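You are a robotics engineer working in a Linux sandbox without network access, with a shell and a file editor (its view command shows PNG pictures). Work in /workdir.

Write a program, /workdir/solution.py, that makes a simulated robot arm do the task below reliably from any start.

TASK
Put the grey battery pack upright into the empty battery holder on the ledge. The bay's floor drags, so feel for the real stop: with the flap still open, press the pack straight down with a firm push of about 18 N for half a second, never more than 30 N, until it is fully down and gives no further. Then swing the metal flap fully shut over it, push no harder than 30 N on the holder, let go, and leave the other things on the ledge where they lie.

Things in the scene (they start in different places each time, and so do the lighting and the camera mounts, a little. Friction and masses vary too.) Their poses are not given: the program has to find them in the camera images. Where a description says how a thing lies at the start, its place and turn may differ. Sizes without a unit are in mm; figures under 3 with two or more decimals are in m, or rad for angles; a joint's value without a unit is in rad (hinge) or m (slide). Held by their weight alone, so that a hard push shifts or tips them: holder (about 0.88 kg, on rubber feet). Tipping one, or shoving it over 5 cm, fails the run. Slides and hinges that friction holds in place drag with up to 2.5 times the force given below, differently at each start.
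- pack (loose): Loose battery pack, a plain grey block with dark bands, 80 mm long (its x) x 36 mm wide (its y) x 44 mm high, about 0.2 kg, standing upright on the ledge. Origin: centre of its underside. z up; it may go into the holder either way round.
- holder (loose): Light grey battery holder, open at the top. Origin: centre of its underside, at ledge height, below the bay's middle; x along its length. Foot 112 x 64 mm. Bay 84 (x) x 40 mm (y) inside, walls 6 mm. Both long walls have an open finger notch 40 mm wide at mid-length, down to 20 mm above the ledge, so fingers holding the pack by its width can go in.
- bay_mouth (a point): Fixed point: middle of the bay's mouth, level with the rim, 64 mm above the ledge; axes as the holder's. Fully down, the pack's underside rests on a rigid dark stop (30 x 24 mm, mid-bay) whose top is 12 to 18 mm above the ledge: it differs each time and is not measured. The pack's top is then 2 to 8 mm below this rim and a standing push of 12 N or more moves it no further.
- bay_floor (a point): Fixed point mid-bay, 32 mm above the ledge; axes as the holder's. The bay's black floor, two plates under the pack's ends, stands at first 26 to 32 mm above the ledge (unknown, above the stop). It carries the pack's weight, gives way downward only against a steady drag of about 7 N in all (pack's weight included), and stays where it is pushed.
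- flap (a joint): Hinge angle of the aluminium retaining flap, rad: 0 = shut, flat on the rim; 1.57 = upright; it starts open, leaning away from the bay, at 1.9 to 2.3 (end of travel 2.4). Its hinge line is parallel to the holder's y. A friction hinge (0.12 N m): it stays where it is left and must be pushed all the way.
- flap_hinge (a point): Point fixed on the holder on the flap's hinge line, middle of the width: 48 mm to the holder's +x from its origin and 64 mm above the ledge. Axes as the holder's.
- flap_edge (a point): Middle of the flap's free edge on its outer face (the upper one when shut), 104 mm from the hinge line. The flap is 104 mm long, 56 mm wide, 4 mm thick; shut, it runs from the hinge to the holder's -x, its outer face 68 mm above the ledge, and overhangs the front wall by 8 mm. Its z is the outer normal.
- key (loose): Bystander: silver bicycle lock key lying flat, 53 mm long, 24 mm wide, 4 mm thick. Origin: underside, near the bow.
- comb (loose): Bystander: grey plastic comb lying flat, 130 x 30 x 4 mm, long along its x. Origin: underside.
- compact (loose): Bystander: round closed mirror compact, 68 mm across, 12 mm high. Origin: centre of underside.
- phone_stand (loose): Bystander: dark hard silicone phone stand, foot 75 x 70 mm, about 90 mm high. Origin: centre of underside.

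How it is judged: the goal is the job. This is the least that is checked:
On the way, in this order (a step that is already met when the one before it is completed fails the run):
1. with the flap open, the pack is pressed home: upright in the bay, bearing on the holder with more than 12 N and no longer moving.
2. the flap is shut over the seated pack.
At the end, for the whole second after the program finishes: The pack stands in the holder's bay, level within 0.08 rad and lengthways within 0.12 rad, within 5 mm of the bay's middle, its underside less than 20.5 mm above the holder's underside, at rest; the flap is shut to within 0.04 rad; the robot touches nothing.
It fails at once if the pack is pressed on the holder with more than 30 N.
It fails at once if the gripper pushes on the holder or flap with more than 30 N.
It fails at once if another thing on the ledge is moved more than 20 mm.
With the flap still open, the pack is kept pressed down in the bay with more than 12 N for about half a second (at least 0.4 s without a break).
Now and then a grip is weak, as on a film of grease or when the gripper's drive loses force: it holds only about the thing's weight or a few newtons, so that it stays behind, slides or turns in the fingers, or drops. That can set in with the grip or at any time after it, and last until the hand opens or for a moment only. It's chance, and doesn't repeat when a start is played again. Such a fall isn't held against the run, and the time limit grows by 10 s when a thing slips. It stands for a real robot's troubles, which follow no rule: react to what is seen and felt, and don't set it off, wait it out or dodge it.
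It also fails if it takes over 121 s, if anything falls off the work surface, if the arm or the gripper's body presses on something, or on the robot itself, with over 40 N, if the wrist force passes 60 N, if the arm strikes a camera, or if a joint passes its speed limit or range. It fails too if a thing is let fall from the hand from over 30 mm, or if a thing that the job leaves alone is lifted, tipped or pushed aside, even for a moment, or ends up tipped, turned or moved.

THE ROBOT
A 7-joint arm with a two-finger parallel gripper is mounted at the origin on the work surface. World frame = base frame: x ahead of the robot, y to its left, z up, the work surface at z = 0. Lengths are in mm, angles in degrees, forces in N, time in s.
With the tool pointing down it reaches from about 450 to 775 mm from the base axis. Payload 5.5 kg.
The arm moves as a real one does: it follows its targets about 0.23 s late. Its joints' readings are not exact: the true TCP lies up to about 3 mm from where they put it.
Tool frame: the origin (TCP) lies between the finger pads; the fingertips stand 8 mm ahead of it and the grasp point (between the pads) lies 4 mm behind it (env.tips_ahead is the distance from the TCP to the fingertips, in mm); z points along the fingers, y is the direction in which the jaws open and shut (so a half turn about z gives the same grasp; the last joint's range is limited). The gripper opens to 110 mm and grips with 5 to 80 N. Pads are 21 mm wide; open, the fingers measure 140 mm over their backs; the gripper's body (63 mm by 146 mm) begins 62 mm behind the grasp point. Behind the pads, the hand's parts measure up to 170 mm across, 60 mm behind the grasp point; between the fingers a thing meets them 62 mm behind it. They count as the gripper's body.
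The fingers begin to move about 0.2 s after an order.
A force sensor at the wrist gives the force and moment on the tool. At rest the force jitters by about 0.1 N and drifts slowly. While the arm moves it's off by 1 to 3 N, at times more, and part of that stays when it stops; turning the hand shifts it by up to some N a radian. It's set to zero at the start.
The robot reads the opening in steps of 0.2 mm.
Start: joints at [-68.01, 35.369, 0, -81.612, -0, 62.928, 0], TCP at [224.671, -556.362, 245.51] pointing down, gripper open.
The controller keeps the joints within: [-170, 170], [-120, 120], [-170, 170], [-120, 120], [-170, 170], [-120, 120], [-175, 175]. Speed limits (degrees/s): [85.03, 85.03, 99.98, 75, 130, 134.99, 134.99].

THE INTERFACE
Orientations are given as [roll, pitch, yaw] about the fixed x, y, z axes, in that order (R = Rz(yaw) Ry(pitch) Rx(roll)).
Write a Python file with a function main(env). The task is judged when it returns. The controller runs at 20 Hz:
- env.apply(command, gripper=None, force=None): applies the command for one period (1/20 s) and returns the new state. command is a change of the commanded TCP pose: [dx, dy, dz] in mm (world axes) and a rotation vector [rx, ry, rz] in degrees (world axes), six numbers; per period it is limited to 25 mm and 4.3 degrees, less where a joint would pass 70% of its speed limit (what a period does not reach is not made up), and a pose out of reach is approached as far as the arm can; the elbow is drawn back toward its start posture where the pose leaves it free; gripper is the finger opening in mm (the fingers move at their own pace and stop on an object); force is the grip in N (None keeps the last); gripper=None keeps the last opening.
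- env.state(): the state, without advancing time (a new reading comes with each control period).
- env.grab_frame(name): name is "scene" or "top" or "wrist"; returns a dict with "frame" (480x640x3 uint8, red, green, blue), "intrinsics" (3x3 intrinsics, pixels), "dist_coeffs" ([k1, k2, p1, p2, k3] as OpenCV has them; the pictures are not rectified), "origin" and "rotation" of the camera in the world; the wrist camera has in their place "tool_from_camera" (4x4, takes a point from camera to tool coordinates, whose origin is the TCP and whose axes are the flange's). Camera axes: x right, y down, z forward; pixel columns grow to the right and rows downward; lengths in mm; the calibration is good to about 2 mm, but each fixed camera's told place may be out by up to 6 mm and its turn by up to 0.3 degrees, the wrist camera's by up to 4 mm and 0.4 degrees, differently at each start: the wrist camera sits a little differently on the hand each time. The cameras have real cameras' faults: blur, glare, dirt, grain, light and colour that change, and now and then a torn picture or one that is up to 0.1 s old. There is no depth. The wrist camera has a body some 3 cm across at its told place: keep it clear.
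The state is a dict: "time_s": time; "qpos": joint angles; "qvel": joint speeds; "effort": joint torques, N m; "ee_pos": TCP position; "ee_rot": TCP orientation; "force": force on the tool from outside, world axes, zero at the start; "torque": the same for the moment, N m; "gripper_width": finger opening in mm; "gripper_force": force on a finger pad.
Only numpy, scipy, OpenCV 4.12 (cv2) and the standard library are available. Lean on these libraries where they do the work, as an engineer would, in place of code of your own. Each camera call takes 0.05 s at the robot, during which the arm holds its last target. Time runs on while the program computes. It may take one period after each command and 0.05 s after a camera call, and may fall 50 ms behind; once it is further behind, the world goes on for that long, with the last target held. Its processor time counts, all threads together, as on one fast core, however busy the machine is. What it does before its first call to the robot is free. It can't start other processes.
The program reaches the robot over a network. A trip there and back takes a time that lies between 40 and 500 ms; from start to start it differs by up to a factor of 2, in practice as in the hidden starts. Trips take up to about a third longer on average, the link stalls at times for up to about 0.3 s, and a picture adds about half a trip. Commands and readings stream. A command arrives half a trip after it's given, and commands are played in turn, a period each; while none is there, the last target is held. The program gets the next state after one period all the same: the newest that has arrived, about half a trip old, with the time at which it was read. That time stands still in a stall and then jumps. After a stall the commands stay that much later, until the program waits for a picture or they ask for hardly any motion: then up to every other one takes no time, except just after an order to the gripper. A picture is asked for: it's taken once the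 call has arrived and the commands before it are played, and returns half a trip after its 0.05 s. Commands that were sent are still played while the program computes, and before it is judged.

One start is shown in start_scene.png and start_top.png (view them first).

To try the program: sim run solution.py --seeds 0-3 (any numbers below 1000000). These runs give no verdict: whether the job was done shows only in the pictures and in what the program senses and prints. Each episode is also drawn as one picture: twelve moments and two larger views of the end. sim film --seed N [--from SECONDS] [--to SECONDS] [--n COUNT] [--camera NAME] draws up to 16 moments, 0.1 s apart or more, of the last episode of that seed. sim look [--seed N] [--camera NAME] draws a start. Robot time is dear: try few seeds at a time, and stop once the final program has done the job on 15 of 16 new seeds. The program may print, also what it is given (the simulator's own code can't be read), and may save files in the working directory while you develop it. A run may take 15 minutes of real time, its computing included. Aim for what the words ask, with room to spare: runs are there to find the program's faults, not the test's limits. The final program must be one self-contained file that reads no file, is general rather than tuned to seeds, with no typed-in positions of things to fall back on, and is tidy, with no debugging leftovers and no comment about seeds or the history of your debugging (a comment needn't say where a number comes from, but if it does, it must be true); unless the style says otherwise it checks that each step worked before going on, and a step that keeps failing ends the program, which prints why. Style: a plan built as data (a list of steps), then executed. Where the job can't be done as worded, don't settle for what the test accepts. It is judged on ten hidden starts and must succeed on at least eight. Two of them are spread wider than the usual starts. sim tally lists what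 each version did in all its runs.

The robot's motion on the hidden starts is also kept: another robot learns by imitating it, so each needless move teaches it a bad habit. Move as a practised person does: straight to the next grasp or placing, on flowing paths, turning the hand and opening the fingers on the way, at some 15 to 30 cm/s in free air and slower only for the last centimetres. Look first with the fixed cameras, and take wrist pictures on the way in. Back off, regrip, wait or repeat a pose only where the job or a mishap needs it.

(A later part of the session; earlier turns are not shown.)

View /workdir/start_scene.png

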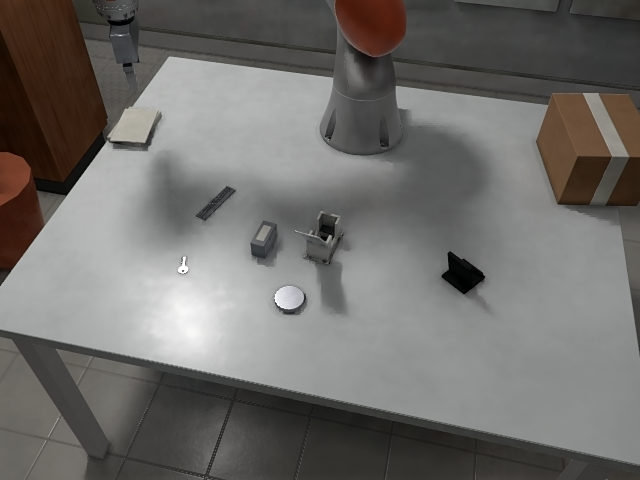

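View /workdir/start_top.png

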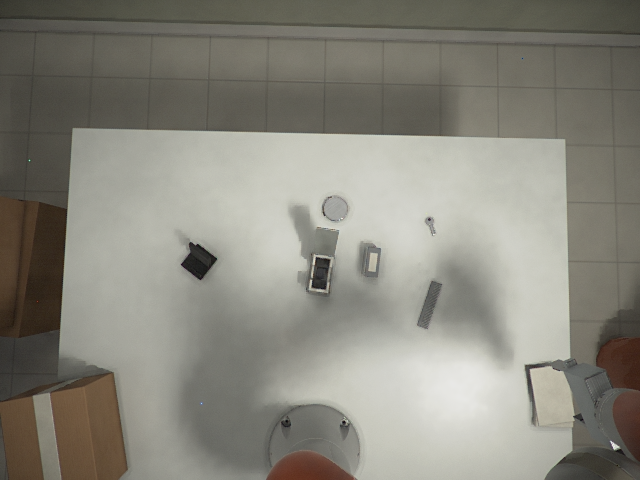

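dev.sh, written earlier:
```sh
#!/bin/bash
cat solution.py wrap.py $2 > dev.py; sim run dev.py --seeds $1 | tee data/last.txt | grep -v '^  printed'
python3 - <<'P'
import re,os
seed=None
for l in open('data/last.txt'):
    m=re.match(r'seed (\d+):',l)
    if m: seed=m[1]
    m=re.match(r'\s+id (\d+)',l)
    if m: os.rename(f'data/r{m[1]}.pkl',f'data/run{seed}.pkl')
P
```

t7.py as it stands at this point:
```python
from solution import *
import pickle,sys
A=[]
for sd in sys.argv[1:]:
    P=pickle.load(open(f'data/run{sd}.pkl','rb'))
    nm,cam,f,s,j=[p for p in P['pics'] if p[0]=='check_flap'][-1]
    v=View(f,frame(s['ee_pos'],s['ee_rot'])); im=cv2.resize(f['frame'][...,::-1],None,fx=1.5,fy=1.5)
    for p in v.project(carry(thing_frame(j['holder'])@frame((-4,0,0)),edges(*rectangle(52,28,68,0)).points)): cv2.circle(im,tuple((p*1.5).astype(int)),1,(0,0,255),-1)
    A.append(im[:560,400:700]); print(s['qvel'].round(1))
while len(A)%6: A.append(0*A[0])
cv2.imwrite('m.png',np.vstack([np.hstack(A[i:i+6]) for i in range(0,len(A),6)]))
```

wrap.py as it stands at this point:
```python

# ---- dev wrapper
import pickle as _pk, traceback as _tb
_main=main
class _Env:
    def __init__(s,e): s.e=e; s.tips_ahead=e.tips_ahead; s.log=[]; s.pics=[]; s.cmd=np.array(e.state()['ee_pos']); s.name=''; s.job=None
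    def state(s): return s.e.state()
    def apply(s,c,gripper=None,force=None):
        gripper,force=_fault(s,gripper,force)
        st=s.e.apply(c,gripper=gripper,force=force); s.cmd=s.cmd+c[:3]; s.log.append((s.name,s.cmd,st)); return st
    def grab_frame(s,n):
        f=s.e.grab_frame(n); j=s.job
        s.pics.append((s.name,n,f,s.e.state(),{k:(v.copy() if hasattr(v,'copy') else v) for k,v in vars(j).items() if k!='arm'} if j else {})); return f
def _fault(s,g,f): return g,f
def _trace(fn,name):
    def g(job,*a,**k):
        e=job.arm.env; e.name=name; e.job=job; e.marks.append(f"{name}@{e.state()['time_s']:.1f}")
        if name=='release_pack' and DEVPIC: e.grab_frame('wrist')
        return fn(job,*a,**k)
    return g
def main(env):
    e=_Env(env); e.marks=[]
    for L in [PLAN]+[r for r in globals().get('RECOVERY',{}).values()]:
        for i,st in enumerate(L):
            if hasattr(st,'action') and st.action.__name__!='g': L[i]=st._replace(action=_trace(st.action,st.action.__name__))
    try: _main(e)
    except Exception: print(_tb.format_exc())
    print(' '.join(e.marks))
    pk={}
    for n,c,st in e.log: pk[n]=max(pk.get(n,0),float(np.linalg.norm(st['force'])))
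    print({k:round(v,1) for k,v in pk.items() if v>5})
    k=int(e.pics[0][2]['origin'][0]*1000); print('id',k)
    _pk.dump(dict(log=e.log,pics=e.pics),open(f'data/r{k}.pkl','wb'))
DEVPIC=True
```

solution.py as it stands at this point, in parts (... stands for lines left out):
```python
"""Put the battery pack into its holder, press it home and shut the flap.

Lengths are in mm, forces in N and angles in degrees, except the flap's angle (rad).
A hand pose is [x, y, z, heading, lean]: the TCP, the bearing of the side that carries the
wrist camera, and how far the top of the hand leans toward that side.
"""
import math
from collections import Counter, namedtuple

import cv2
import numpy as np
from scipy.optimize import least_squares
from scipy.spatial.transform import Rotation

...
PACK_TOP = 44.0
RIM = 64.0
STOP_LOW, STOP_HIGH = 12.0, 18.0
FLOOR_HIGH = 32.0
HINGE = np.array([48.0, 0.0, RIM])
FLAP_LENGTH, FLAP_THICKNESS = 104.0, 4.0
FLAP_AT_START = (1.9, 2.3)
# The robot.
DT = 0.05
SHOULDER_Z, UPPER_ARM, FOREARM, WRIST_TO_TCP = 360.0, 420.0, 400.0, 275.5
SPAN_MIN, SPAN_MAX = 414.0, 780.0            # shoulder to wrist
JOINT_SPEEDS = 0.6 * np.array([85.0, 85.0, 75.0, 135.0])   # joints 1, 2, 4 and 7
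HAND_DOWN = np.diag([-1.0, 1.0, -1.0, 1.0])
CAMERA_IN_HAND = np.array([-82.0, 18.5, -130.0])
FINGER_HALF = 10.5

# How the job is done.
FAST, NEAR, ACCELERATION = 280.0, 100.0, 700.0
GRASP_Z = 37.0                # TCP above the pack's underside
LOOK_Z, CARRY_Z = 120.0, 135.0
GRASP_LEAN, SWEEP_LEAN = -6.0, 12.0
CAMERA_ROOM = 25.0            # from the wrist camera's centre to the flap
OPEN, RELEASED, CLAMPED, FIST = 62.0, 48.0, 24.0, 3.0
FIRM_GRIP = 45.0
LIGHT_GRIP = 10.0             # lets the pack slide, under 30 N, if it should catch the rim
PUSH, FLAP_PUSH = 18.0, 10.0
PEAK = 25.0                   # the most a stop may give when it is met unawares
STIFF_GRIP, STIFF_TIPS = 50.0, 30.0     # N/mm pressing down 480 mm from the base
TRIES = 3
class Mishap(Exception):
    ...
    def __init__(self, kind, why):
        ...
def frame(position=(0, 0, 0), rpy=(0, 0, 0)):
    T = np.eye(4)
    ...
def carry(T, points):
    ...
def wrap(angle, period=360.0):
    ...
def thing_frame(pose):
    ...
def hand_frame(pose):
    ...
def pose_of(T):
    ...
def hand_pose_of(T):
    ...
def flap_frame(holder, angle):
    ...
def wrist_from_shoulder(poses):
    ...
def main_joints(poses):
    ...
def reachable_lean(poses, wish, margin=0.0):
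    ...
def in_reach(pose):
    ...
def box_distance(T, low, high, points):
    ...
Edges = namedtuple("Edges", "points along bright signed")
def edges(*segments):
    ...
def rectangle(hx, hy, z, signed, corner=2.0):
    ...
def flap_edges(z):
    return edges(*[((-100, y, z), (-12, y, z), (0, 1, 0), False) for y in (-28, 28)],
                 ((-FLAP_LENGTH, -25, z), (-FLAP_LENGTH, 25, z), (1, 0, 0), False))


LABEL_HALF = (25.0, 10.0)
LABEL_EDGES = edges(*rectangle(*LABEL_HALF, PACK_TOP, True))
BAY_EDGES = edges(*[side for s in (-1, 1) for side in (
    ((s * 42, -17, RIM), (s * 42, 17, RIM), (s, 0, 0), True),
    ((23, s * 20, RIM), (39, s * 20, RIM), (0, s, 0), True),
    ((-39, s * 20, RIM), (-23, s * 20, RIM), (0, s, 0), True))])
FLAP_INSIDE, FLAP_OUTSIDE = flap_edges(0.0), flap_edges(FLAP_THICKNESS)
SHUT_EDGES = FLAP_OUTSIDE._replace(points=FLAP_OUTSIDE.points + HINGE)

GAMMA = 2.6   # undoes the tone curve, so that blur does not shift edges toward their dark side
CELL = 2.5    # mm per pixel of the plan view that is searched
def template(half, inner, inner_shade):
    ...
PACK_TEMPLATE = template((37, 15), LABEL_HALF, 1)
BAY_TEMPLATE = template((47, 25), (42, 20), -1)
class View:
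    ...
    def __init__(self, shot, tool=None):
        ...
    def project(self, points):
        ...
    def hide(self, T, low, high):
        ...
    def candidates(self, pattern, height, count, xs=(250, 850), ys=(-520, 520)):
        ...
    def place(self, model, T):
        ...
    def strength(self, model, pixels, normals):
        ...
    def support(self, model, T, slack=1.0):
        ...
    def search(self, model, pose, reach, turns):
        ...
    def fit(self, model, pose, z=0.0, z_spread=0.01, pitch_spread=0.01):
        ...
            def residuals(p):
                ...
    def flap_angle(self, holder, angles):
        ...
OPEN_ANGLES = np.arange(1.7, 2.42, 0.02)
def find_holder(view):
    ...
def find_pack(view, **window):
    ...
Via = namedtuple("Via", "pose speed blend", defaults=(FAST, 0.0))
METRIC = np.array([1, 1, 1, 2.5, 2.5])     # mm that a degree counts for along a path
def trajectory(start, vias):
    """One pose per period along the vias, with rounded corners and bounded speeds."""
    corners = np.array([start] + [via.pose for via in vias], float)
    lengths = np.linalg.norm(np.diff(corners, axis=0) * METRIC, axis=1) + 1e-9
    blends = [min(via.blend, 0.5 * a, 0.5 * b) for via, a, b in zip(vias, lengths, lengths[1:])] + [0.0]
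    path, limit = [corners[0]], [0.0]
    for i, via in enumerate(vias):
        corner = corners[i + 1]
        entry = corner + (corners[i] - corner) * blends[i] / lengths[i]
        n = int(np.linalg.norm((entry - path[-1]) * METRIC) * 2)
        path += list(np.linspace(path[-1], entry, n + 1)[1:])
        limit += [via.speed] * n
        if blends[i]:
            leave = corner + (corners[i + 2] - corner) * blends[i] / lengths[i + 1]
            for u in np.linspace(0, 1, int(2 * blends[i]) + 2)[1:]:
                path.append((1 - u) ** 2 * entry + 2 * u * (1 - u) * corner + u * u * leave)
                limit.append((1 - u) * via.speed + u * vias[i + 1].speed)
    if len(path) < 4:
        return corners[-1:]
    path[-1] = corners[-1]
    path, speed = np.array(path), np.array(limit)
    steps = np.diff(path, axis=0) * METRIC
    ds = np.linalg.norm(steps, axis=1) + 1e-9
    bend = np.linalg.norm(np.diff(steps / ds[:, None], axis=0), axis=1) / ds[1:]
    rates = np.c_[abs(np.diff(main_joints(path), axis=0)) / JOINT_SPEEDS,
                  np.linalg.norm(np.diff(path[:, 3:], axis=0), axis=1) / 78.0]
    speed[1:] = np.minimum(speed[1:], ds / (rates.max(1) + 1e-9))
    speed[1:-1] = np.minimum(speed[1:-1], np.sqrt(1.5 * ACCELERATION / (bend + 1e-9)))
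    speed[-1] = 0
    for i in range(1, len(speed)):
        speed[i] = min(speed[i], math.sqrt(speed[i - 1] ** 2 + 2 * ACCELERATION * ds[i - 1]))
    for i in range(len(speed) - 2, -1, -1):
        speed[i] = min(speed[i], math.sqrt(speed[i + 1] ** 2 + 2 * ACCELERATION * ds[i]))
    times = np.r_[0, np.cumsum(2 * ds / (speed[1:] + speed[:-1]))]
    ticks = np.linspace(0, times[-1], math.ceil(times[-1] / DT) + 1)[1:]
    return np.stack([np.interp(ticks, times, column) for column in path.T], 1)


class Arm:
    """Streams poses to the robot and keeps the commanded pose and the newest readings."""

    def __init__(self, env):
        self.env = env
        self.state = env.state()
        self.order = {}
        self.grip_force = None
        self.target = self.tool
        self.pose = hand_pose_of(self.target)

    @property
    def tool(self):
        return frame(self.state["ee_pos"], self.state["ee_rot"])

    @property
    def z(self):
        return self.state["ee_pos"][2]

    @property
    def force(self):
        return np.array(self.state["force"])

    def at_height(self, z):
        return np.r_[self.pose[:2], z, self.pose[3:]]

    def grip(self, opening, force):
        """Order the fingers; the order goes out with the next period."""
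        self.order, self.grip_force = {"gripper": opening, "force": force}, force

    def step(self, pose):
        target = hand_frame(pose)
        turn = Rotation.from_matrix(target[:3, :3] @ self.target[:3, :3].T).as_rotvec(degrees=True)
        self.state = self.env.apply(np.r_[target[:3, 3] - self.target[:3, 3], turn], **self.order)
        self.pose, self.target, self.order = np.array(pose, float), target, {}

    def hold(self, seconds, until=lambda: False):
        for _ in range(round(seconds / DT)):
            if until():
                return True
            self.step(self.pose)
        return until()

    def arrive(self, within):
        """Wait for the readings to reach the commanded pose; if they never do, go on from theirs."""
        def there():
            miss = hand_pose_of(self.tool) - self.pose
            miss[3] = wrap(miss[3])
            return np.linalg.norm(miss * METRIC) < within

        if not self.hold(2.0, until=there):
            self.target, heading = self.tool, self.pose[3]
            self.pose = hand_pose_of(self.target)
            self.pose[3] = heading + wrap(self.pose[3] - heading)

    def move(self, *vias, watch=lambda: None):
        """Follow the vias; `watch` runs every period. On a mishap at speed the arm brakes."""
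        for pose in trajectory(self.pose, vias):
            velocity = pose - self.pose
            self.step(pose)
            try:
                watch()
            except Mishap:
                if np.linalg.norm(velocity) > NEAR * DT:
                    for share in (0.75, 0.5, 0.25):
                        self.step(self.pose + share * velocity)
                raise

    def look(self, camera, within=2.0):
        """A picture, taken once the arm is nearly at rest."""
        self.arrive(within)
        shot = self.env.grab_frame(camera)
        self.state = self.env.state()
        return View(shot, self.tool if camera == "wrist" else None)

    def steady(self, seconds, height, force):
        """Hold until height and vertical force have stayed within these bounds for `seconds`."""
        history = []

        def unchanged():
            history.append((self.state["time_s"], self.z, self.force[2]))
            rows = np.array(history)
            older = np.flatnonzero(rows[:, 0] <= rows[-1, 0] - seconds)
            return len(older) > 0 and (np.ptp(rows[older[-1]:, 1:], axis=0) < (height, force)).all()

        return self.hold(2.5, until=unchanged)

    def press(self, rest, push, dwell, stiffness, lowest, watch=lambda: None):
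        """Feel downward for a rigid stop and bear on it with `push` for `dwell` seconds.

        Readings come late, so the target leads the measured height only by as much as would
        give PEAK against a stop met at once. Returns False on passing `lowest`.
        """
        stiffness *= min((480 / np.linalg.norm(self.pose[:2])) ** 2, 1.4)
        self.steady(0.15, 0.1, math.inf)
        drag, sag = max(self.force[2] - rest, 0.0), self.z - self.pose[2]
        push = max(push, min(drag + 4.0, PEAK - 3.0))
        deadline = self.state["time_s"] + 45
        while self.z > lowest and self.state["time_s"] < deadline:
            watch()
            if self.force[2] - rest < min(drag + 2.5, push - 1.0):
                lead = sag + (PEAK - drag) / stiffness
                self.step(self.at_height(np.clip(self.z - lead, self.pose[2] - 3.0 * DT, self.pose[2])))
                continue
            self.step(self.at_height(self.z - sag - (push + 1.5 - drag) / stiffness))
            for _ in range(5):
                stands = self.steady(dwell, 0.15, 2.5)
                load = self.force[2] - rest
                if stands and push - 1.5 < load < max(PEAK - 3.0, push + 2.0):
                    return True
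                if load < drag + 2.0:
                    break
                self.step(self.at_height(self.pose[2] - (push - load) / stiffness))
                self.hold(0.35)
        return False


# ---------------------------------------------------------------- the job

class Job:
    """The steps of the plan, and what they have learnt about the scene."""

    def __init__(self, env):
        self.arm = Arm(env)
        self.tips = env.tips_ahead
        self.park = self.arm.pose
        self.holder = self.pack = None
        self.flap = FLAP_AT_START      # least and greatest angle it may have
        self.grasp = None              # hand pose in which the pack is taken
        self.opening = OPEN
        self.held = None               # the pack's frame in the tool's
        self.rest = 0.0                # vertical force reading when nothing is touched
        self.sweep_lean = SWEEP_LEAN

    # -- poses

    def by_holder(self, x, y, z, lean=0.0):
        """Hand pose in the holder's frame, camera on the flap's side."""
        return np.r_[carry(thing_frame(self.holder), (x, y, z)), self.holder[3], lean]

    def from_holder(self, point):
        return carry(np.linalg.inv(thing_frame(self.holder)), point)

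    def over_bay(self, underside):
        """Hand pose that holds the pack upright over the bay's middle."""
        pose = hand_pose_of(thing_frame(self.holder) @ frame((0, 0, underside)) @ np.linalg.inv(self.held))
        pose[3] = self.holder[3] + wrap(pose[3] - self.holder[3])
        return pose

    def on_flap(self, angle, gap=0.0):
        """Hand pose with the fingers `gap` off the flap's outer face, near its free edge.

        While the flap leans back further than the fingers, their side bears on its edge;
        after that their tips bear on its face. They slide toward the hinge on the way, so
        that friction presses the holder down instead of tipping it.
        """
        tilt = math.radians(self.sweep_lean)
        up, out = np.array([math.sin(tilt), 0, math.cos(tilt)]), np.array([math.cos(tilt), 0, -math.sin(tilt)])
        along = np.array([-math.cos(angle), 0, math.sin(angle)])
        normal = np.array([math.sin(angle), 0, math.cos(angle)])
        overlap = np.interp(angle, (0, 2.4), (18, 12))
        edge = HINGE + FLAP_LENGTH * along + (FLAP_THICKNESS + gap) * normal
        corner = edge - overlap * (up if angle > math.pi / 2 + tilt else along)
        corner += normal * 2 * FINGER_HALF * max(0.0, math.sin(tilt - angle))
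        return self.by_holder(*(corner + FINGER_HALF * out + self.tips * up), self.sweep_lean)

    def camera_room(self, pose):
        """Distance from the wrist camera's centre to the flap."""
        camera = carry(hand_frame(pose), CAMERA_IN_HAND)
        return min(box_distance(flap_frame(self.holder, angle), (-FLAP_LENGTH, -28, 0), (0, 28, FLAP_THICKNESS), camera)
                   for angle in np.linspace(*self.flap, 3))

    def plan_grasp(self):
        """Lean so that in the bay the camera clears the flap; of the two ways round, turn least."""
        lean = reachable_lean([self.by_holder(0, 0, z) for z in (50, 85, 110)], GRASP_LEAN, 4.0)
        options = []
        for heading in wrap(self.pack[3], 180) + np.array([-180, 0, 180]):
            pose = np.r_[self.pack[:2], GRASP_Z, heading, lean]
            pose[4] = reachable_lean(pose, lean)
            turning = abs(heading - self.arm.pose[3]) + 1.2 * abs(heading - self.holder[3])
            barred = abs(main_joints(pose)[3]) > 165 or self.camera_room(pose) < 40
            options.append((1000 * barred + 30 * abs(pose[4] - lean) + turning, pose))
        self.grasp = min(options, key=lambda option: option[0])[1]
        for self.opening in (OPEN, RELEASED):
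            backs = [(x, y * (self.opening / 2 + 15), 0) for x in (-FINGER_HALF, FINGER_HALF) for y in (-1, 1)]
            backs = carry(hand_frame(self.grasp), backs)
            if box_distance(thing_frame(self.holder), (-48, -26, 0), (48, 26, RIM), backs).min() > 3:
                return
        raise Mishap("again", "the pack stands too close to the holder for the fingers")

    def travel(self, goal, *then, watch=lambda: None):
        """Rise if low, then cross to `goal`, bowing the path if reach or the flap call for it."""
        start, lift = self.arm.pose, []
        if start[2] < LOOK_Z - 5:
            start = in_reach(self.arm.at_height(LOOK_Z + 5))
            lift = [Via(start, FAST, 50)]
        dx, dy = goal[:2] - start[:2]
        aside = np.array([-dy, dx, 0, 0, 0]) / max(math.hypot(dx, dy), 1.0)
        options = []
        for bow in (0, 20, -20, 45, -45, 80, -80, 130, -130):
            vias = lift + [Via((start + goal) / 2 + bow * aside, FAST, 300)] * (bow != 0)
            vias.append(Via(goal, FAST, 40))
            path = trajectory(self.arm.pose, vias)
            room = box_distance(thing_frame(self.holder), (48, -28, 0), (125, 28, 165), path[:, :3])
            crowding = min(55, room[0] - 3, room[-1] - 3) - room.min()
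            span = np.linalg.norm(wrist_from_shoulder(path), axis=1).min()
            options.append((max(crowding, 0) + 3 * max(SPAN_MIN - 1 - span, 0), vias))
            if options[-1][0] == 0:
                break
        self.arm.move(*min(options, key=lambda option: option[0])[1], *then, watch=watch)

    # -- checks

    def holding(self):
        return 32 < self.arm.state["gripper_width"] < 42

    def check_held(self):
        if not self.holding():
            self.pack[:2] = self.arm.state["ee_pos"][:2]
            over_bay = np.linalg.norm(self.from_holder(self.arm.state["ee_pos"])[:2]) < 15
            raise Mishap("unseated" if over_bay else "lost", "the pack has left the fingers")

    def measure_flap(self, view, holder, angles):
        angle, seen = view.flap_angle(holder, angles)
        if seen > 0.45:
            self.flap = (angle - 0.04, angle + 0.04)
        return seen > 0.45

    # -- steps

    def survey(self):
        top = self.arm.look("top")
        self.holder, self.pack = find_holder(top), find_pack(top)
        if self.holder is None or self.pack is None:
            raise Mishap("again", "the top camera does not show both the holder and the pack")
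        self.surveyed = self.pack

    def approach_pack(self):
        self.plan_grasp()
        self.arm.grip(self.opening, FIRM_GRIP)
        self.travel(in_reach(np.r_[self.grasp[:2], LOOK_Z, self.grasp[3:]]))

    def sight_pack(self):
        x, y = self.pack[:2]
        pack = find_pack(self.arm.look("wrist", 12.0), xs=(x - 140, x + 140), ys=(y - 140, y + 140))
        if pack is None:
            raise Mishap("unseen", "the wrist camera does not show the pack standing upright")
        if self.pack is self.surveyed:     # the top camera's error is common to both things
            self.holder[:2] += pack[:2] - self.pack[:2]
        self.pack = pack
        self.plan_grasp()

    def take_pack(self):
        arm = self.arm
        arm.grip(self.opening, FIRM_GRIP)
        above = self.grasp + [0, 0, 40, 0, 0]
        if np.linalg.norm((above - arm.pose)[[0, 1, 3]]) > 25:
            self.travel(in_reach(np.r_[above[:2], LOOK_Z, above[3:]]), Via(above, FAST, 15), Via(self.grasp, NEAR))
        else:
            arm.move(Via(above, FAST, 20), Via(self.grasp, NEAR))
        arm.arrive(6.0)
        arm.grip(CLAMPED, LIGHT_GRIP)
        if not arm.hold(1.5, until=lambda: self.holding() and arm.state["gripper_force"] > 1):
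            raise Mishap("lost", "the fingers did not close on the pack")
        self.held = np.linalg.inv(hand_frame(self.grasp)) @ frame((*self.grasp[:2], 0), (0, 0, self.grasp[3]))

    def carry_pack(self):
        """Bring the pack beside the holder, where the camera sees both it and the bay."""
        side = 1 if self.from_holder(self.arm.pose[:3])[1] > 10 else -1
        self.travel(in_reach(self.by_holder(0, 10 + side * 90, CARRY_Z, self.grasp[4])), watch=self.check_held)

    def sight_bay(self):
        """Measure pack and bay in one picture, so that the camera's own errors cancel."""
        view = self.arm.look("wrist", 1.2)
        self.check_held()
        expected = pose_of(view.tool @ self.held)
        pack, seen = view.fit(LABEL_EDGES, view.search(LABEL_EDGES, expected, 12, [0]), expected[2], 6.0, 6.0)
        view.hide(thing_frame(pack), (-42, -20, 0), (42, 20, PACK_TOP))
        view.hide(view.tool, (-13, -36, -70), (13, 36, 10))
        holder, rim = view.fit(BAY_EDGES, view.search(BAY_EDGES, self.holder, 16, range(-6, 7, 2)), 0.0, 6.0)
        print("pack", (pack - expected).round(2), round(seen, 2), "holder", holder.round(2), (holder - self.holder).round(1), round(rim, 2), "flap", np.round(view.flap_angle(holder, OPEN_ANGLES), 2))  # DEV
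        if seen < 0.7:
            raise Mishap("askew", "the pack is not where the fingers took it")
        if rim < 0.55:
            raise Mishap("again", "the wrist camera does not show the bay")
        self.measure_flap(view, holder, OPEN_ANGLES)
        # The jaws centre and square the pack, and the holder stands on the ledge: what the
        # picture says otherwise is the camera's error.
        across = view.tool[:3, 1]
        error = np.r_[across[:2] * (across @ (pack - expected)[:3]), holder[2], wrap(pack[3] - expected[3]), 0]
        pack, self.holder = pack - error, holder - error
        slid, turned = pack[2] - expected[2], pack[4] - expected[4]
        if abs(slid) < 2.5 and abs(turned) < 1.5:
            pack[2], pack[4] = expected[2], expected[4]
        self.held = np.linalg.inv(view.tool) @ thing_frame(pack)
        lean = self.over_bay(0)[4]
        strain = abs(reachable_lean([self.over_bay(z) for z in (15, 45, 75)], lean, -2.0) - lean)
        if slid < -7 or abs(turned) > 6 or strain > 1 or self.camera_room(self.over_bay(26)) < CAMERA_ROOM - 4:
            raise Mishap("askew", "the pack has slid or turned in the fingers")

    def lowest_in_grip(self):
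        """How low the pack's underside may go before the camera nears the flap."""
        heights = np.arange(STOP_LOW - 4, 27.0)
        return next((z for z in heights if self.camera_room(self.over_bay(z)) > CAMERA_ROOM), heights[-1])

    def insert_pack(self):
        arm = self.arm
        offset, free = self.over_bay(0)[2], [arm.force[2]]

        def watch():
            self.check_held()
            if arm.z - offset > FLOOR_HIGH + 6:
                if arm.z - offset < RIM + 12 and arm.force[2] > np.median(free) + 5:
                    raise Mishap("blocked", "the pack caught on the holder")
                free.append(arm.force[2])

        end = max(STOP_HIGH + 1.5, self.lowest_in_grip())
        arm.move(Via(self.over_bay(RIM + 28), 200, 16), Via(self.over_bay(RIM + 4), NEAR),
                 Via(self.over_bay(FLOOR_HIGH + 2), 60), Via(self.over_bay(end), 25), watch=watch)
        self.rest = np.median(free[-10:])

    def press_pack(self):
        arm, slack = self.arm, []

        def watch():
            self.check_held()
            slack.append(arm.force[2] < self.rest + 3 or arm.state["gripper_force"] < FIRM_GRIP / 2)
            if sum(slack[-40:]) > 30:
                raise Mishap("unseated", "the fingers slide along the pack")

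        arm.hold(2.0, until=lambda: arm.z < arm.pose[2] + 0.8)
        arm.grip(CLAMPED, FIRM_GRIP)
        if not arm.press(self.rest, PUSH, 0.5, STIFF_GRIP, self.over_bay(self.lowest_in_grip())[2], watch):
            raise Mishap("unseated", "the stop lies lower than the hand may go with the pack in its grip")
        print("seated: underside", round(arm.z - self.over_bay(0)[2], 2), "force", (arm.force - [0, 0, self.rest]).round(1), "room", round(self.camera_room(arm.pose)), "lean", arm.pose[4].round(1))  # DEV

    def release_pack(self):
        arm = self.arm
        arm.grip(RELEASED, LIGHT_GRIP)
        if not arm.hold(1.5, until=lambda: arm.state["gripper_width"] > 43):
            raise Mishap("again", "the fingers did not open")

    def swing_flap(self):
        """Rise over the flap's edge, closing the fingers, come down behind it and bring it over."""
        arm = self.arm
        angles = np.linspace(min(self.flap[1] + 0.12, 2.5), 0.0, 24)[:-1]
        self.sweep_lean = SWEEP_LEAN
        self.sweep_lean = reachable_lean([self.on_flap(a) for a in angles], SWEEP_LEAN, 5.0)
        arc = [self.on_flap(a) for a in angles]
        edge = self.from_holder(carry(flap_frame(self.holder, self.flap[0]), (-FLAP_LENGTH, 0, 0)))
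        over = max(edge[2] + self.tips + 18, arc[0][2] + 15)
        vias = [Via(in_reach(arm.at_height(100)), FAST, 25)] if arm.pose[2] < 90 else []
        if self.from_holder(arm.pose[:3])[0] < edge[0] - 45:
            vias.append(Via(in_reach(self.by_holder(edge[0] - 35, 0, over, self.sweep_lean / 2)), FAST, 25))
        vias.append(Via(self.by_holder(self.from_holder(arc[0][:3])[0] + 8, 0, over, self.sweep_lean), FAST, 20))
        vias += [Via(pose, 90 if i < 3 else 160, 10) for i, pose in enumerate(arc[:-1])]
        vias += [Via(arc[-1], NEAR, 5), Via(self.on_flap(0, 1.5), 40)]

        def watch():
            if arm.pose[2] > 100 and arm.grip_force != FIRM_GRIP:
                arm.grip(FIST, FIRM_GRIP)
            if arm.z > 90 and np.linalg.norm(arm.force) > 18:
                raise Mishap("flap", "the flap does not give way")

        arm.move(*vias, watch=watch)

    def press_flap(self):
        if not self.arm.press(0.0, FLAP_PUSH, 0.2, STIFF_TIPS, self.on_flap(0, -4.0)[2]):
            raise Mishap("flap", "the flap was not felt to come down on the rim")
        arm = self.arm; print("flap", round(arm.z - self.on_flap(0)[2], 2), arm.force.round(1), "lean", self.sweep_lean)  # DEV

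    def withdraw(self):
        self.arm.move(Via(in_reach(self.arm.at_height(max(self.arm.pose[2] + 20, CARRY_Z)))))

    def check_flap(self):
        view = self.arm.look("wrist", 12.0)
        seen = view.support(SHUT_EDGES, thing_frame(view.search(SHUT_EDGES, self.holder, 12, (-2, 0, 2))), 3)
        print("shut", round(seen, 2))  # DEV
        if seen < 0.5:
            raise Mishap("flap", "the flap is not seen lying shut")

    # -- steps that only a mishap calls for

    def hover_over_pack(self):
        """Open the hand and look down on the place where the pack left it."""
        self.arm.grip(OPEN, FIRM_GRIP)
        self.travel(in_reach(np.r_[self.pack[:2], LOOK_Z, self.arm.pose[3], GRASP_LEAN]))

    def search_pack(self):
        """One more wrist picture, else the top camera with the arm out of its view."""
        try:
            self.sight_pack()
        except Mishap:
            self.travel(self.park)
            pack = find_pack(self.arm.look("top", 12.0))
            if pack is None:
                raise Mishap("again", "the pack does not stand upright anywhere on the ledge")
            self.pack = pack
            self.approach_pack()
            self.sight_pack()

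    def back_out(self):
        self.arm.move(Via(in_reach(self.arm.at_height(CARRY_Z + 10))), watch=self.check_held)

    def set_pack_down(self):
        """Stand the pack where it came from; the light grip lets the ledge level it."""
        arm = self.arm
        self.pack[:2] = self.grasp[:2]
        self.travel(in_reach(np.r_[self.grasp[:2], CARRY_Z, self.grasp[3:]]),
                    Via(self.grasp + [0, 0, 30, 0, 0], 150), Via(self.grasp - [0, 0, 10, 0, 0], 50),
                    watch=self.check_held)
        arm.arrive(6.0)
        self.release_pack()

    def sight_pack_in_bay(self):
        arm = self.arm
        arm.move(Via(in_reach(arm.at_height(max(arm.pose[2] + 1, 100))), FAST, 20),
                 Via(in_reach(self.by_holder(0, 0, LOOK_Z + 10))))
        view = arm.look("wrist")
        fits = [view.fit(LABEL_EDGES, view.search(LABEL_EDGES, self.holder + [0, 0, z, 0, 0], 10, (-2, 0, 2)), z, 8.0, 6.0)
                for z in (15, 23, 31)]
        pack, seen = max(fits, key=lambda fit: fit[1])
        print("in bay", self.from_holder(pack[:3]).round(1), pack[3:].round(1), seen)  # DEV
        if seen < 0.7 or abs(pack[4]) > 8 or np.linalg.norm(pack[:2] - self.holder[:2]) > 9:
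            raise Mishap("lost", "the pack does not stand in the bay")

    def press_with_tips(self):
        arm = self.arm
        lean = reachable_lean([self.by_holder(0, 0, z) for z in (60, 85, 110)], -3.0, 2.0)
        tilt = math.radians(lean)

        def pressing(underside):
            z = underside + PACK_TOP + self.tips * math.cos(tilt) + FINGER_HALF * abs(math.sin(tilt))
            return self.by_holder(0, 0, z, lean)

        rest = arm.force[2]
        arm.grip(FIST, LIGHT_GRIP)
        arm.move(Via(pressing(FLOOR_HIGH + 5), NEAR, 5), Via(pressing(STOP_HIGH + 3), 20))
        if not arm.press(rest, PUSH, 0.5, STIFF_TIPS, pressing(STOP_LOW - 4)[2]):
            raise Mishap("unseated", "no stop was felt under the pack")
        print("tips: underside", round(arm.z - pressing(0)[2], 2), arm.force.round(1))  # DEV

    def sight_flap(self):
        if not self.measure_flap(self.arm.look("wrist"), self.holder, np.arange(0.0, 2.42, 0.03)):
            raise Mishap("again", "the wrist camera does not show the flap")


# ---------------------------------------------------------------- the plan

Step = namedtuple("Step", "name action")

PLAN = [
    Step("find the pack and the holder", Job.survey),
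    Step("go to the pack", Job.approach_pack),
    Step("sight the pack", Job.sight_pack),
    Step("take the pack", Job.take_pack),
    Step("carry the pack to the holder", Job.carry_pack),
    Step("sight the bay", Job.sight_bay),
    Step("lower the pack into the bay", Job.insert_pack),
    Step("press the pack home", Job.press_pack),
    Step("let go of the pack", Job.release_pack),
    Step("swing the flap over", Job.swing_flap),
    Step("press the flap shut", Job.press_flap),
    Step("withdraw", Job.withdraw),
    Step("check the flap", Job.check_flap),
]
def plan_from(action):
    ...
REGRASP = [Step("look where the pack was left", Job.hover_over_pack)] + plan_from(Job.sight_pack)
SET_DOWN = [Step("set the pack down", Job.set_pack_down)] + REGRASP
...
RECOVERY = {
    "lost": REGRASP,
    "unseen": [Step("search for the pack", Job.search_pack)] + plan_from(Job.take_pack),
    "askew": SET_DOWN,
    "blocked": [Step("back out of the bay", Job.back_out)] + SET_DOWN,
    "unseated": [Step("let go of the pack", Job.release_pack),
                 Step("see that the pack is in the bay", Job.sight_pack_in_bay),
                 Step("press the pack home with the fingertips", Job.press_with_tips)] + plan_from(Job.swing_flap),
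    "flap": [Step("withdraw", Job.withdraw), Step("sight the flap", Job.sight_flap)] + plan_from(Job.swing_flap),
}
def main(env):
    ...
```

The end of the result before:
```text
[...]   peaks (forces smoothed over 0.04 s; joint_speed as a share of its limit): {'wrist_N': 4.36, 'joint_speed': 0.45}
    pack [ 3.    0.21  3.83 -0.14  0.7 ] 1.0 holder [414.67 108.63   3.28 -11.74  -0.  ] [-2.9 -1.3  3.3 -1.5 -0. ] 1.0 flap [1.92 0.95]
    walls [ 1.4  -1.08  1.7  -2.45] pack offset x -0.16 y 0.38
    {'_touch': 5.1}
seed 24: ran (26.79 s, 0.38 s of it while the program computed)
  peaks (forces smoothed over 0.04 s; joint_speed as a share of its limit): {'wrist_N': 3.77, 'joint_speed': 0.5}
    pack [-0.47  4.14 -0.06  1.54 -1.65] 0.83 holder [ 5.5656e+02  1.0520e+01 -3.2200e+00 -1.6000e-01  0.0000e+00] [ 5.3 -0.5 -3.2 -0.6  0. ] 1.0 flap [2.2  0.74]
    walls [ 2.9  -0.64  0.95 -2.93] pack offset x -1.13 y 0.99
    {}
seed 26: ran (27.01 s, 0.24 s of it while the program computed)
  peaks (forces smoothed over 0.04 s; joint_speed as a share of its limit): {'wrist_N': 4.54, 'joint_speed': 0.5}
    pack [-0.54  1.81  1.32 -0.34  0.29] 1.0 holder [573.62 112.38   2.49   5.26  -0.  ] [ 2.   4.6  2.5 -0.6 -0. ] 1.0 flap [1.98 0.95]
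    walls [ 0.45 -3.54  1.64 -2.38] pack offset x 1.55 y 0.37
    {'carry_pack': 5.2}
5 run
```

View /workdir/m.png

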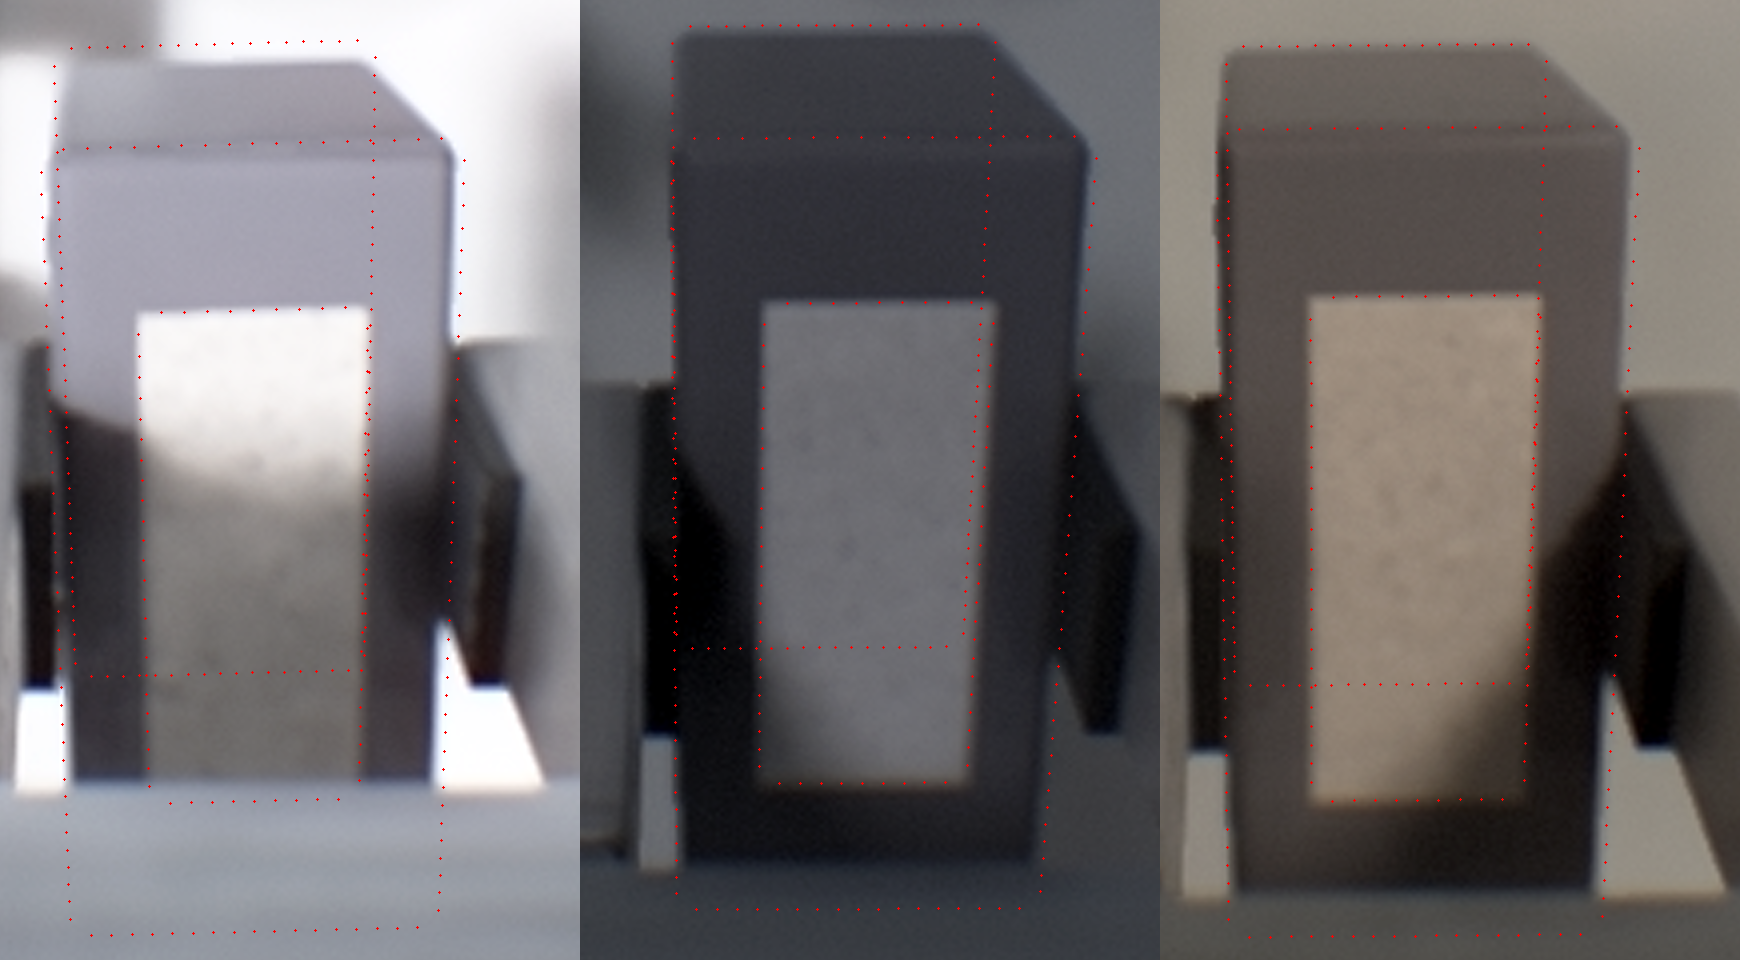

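```bash
cd /workdir; python3 - <<'E'
s=open('solution.py').read()
def R(a,b):
    global s
    assert s.count(a)==1,a
    s=s.replace(a,b)
R('''BAY_EDGES = edges(''','''HELD_EDGES = edges(*rectangle(*LABEL_HALF, PACK_TOP, True), ((39.6, -15, 0.4), (39.6, 15, 0.4), (1, 0, 0), False))
BAY_EDGES = edges(''')
open('solution.py','w').write(s)
E
cat > t10.py <<'E'
from solution import *
import pickle,sys
np.set_printoptions(suppress=True,linewidth=200)
truth={20:1.33,21:.74,23:.6,24:-1.13+.65,26:1.55}
for sd in (2,7,12,13,1022,1025,20,21,23,24,26):
    P=pickle.load(open(f'data/run{sd}.pkl','rb'))
    nm,cam,f,s,j=[p for p in P['pics'] if p[0]=='sight_bay'][0]
    v=View(f,frame(s['ee_pos'],s['ee_rot'])); e=pose_of(v.tool@j['held'])
    st=v.search(LABEL_EDGES, e, 12, [0]); old,seen=v.fit(LABEL_EDGES,st, e[2], 6.0, 6.0)
    new,seen2=v.fit(HELD_EDGES,old,e[2],6,6)
    h,r=v.fit(BAY_EDGES,v.search(BAY_EDGES,j['holder'],16,range(-6,7,2)),0,6)
    t,seen3=v.fit(HELD_EDGES,np.r_[new[:4],e[4]],e[2]+h[2],0.5)
    ax=thing_frame(h)[:3,0]
    print(sd,'slid %.2f pitch %.2f -> %.2f %.2f'%((old-e)[2]-h[2],(old-e)[4],(new-e)[2]-h[2],(new-e)[4]),round(seen2,2),'tied %.2f'%((t-e)[2]-h[2]),round(seen3,2),'offset',truth.get(sd) and round(truth[sd]-(t-old)[:3]@ax,2))
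E
python3 t10.py
```

```text
2 slid 0.32 pitch -0.05 -> 0.13 0.17 0.97 tied 0.03 0.97 offset None
7 slid 1.11 pitch 0.35 -> 1.08 0.41 1.0 tied 0.36 1.0 offset None
12 slid -7.14 pitch -0.56 -> -6.87 -0.95 1.0 tied -0.86 0.88 offset None
13 slid 0.64 pitch -0.15 -> 0.77 -0.28 1.0 tied 0.35 1.0 offset None
1022 slid 1.03 pitch 0.02 -> 1.01 0.03 1.0 tied 0.36 1.0 offset None
1025 slid 0.73 pitch 0.19 -> 1.04 -0.15 1.0 tied 0.37 1.0 offset None
20 slid -1.44 pitch 0.88 -> -0.82 0.18 1.0 tied -0.35 1.0 offset 0.25
21 slid 1.65 pitch -0.12 -> 1.73 -0.23 1.0 tied 0.60 1.0 offset 1.25
23 slid 0.56 pitch 0.70 -> 0.40 0.89 1.0 tied 0.05 1.0 offset 0.7
24 slid 3.16 pitch -1.65 -> 3.06 0.16 0.85 tied 0.32 0.86 offset 1.85
26 slid -1.17 pitch 0.29 -> -0.80 -0.12 1.0 tied -0.30 1.0 offset 0.94
```

```bash
cd /workdir; python3 - <<'E'
s=open('solution.py').read()
a=s.index('    def sight_bay(self):'); b=s.index('    def lowest_in_grip')
s=s[:a]+'''    def sight_bay(self):
        """Measure pack and bay in one picture, so that the camera's own errors cancel."""
        for _ in range(2):
            view = self.arm.look("wrist", 1.2)
            self.check_held()
            expected = pose_of(view.tool @ self.held)
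            pack = view.search(LABEL_EDGES, expected, 12, [0])
            for model in (LABEL_EDGES, HELD_EDGES):
                pack, seen = view.fit(model, pack, expected[2], 6.0, 6.0)
            if seen > 0.65:
                break
        else:
            raise Mishap("askew", "the pack is not where the fingers took it")
        open_view = copy.deepcopy(view)
        open_view.hide(thing_frame(pack), (-42, -20, 0), (42, 20, PACK_TOP))
        open_view.hide(view.tool, (-13, -36, -70), (13, 36, 10))
        holder, rim = open_view.fit(BAY_EDGES, open_view.search(BAY_EDGES, self.holder, 16, range(-6, 7, 2)), 0.0, 6.0)
        print("pack", (pack - expected).round(2).tolist(), round(seen, 2), "holder", holder.round(1).tolist(), (holder - self.holder).round(1).tolist(), round(rim, 2), "flap", np.round(view.flap_angle(holder, OPEN_ANGLES), 2))  # DEV
        if rim < 0.6:
            raise Mishap("again", "the wrist camera does not show the bay")
        self.measure_flap(open_view, holder, OPEN_ANGLES)

        slid, turned = pack[2] - expected[2] - holder[2], pack[4] - expected[4]
        if -2.5 < slid < 4.0 and abs(turned) < 1.5:     # it sits as it was taken
            pack = view.fit(HELD_EDGES, np.r_[pack[:4], expected[4]], expected[2] + holder[2], 0.8)[0]
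            pack[2] = expected[2] + holder[2]
        # The jaws centre and square the pack, and the holder stands on the ledge: what the
        # picture says otherwise is the camera's error.
        across = view.tool[:3, 1]
        error = np.r_[across[:2] * (across @ (pack - expected)[:3]), holder[2], wrap(pack[3] - expected[3]), 0]
        self.held = np.linalg.inv(view.tool) @ thing_frame(pack - error)
        self.holder = holder - error
        side = np.sign(self.from_holder(self.arm.pose[:3])[1])
        self.holder[:3] = carry(thing_frame(self.holder), (BAY_BIAS[0], side * BAY_BIAS[1], 0))

        lean = self.over_bay(0)[4]
        strain = abs(reachable_lean([self.over_bay(z) for z in (15, 45, 75)], lean, -2.0) - lean)
        if slid < -8 or abs(turned) > 6 or strain > 1 or self.camera_room(self.over_bay(26)) < CAMERA_ROOM - 4:
            raise Mishap("askew", "the pack has slid or turned in the fingers")

'''+s[b:]
s=s.replace("import math\n","import copy\nimport math\n")
s=s.replace("FINGER_HALF = 10.5\n","FINGER_HALF = 10.5\nBAY_BIAS = (-0.8, 0.4)        # where the bay lies from where the wrist camera puts it: along, toward the hand\n")
open('solution.py','w').write(s)
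E
cat > f_drop.py <<'E'
_F={'n':0}
def _fault(s,g,f):
    if s.name=='carry_pack':
        _F['n']+=1
        if _F['n']==17: return 42,10
        if _F['n']==21: return 24,10
    return g,f
E
cat > f_dropbay.py <<'E'
_F={'n':0}
def _fault(s,g,f):
    if s.name=='insert_pack' and s.cmd[2]<AT:
        _F['n']+=1
        if _F['n']==1: return 39,10
        if _F['n']==4: return 24,10
    return g,f
AT=112
E
cat > f_block.py <<'E'
_ins=Job.insert_pack; _F={'n':0}
def insert_pack(job):
    _F['n']+=1
    if _F['n']==1: job.holder[0]+=5
    return _ins(job)
PLAN[6]=PLAN[6]._replace(action=insert_pack)
E
sed -i 's/^DEVPIC=True/DEVPIC=False/' wrap.py
F="grep -v -e drawn -e ^....id"
./dev.sh 23 | $F; ./dev.sh 30,31 f_drop.py | $F; ./dev.sh 32 f_dropbay.py | $F; ./dev.sh 33 f_block.py | $F
```

```text
seed 23: ran (41.88 s, 0.4 s of it while the program computed)
  peaks (forces smoothed over 0.04 s; joint_speed as a share of its limit): {'wrist_N': 18.32, 'joint_speed': 0.58}
    pack [3.35, 0.11, 3.52, -0.22, 0.96] 1.0 holder [414.5, 108.8, 3.3, -11.7, -0.0] [-3.6, -1.6, 3.3, -1.4, -0.0] 1.0 flap [1.92 0.95]
    Mishap in 'press the pack home': the stop lies lower than the hand may go with the pack in its grip.
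    in bay [ 1.8  1.8 22.1] [-11.7  -0.2] 1.0
    tips: underside 12.8 [-4.   0.5 18. ]
    flap -0.97 [ 0.6  0.  11.6] lean 12.0
    shut 0.98
    Done: the pack is pressed home and the flap is shut.
    survey@0.0 approach_pack@0.5 sight_pack@3.0 take_pack@3.8 carry_pack@5.6 sight_bay@7.7 insert_pack@9.0 press_pack@11.0 release_pack@17.3 sight_pack_in_bay@17.8 press_with_tips@19.6 swing_flap@32.2 press_flap@35.1 withdraw@38.9 check_flap@39.6
    {'take_pack': 9.8, 'insert_pack': 5.3, 'press_pack': 6.3, 'release_pack': 5.1, 'press_with_tips': 18.6, 'swing_flap': 18.5, 'press_flap': 12.7, 'withdraw': 11.1}
1 run
seed 30: ran (18.96 s, 1.02 s of it while the program computed)
  peaks (forces smoothed over 0.04 s; joint_speed as a share of its limit): {'wrist_N': 3.17, 'joint_speed': 0.43}
    Mishap in 'carry the pack to the holder': the pack has left the fingers.
    Mishap in 'sight the pack': the wrist camera does not show the pack standing upright.
    Mishap in 'search for the pack': the pack does not stand upright anywhere on the ledge.
    Mishap in 'search for the pack': the pack does not stand upright anywhere on the ledge.
    Mishap in 'search for the pack': the pack does not stand upright anywhere on the ledge.
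    Giving up, 'search for the pack' keeps failing: the pack does not stand upright anywhere on the ledge.
    survey@0.0 approach_pack@0.8 sight_pack@2.9 take_pack@4.0 carry_pack@6.1 hover_over_pack@7.9 sight_pack@8.8 search_pack@10.0 search_pack@13.9 search_pack@15.1 search_pack@16.4
    {}
seed 31: ran (18.03 s, 0.64 s of it while the program computed)
  peaks (forces smoothed over 0.04 s; joint_speed as a share of its limit): {'wrist_N': 3.77, 'joint_speed': 0.49}
    Mishap in 'carry the pack to the holder': the pack has left the fingers.
    Mishap in 'sight the pack': the wrist camera does not show the pack standing upright.
    Mishap in 'search for the pack': the pack does not stand upright anywhere on the ledge.
    Mishap in 'search for the pack': the pack does not stand upright anywhere on the ledge.
    Mishap in 'search for the pack': the pack does not stand upright anywhere on the ledge.
    Giving up, 'search for the pack' keeps failing: the pack does not stand upright anywhere on the ledge.
    survey@0.0 approach_pack@0.5 sight_pack@2.5 take_pack@3.5 carry_pack@5.4 hover_over_pack@7.0 sight_pack@7.9 search_pack@8.9 search_pack@13.2 search_pack@14.3 search_pack@15.5
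    {'take_pack': 9.0}
2 run
seed 32: ran (38.81 s, 0.37 s of it while the program computed)
  peaks (forces smoothed over 0.04 s; joint_speed as a share of its limit): {'wrist_N': 19.64, 'joint_speed': 0.6}
    pack [0.18, 1.68, 2.71, -0.44, -0.07] 1.0 holder [585.4, 84.9, 2.8, -5.9, -0.0] [3.1, -0.3, 2.8, -0.9, -0.0] 1.0 flap [2.3  0.75]
    Mishap in 'lower the pack into the bay': the pack has left the fingers.
    in bay [-0.3  1.8 24. ] [-6.6  0.5] 1.0
    tips: underside 11.61 [-4.4 -0.1 19.3]
    flap -1.08 [-0.4 -0.8 12. ] lean 11.0
    shut 0.84
    Done: the pack is pressed home and the flap is shut.
    survey@0.0 approach_pack@0.5 sight_pack@3.3 take_pack@4.0 carry_pack@5.7 sight_bay@7.0 insert_pack@8.3 release_pack@9.7 sight_pack_in_bay@10.3 press_with_tips@12.0 swing_flap@29.3 press_flap@32.9 withdraw@36.1 check_flap@36.8
    {'release_pack': 6.7, 'press_with_tips': 19.8, 'swing_flap': 19.8, 'press_flap': 16.4, 'withdraw': 12.0}
1 run
seed 33: ran (40.59 s, 0.37 s of it while the program computed)
  peaks (forces smoothed over 0.04 s; joint_speed as a share of its limit): {'wrist_N': 23.4, 'joint_speed': 0.59}
    pack [-0.46, 0.92, -1.19, -0.11, -0.61] 0.99 holder [538.1, 150.0, 0.7, -7.9, -0.0] [0.5, -0.7, 0.7, -0.5, -0.0] 1.0 flap [2.09 0.98]
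    Mishap in 'lower the pack into the bay': the pack caught on the holder.
    pack [0.04, 0.99, -0.35, -0.2, -0.22] 1.0 holder [543.4, 149.4, 0.7, -7.9, -0.0] [1.3, 0.6, 0.7, -0.2, -0.0] 1.0 flap [2.09 0.99]
    seated: underside 13.65 force [-5.4 -2.3 21.6] room 42 lean -6.0
    flap -1.06 [ 1.9 -1.2 12.2] lean 12.0
    shut 0.91
    Done: the pack is pressed home and the flap is shut.
    survey@0.0 approach_pack@0.5 sight_pack@2.5 take_pack@3.5 carry_pack@5.3 sight_bay@7.2 insert_pack@8.3 back_out@9.7 set_pack_down@10.3 hover_over_pack@14.5 sight_pack@15.4 take_pack@16.3 carry_pack@18.1 sight_bay@20.0 insert_pack@21.1 press_pack@23.1 release_pack@30.3 swing_flap@30.8 press_flap@34.2 withdraw@37.8 check_flap@38.4
    {'back_out': 19.5, 'set_pack_down': 23.9, 'press_pack': 22.9, 'release_pack': 20.9, 'swing_flap': 7.7, 'press_flap': 17.4, 'withdraw': 12.2}
1 run
```

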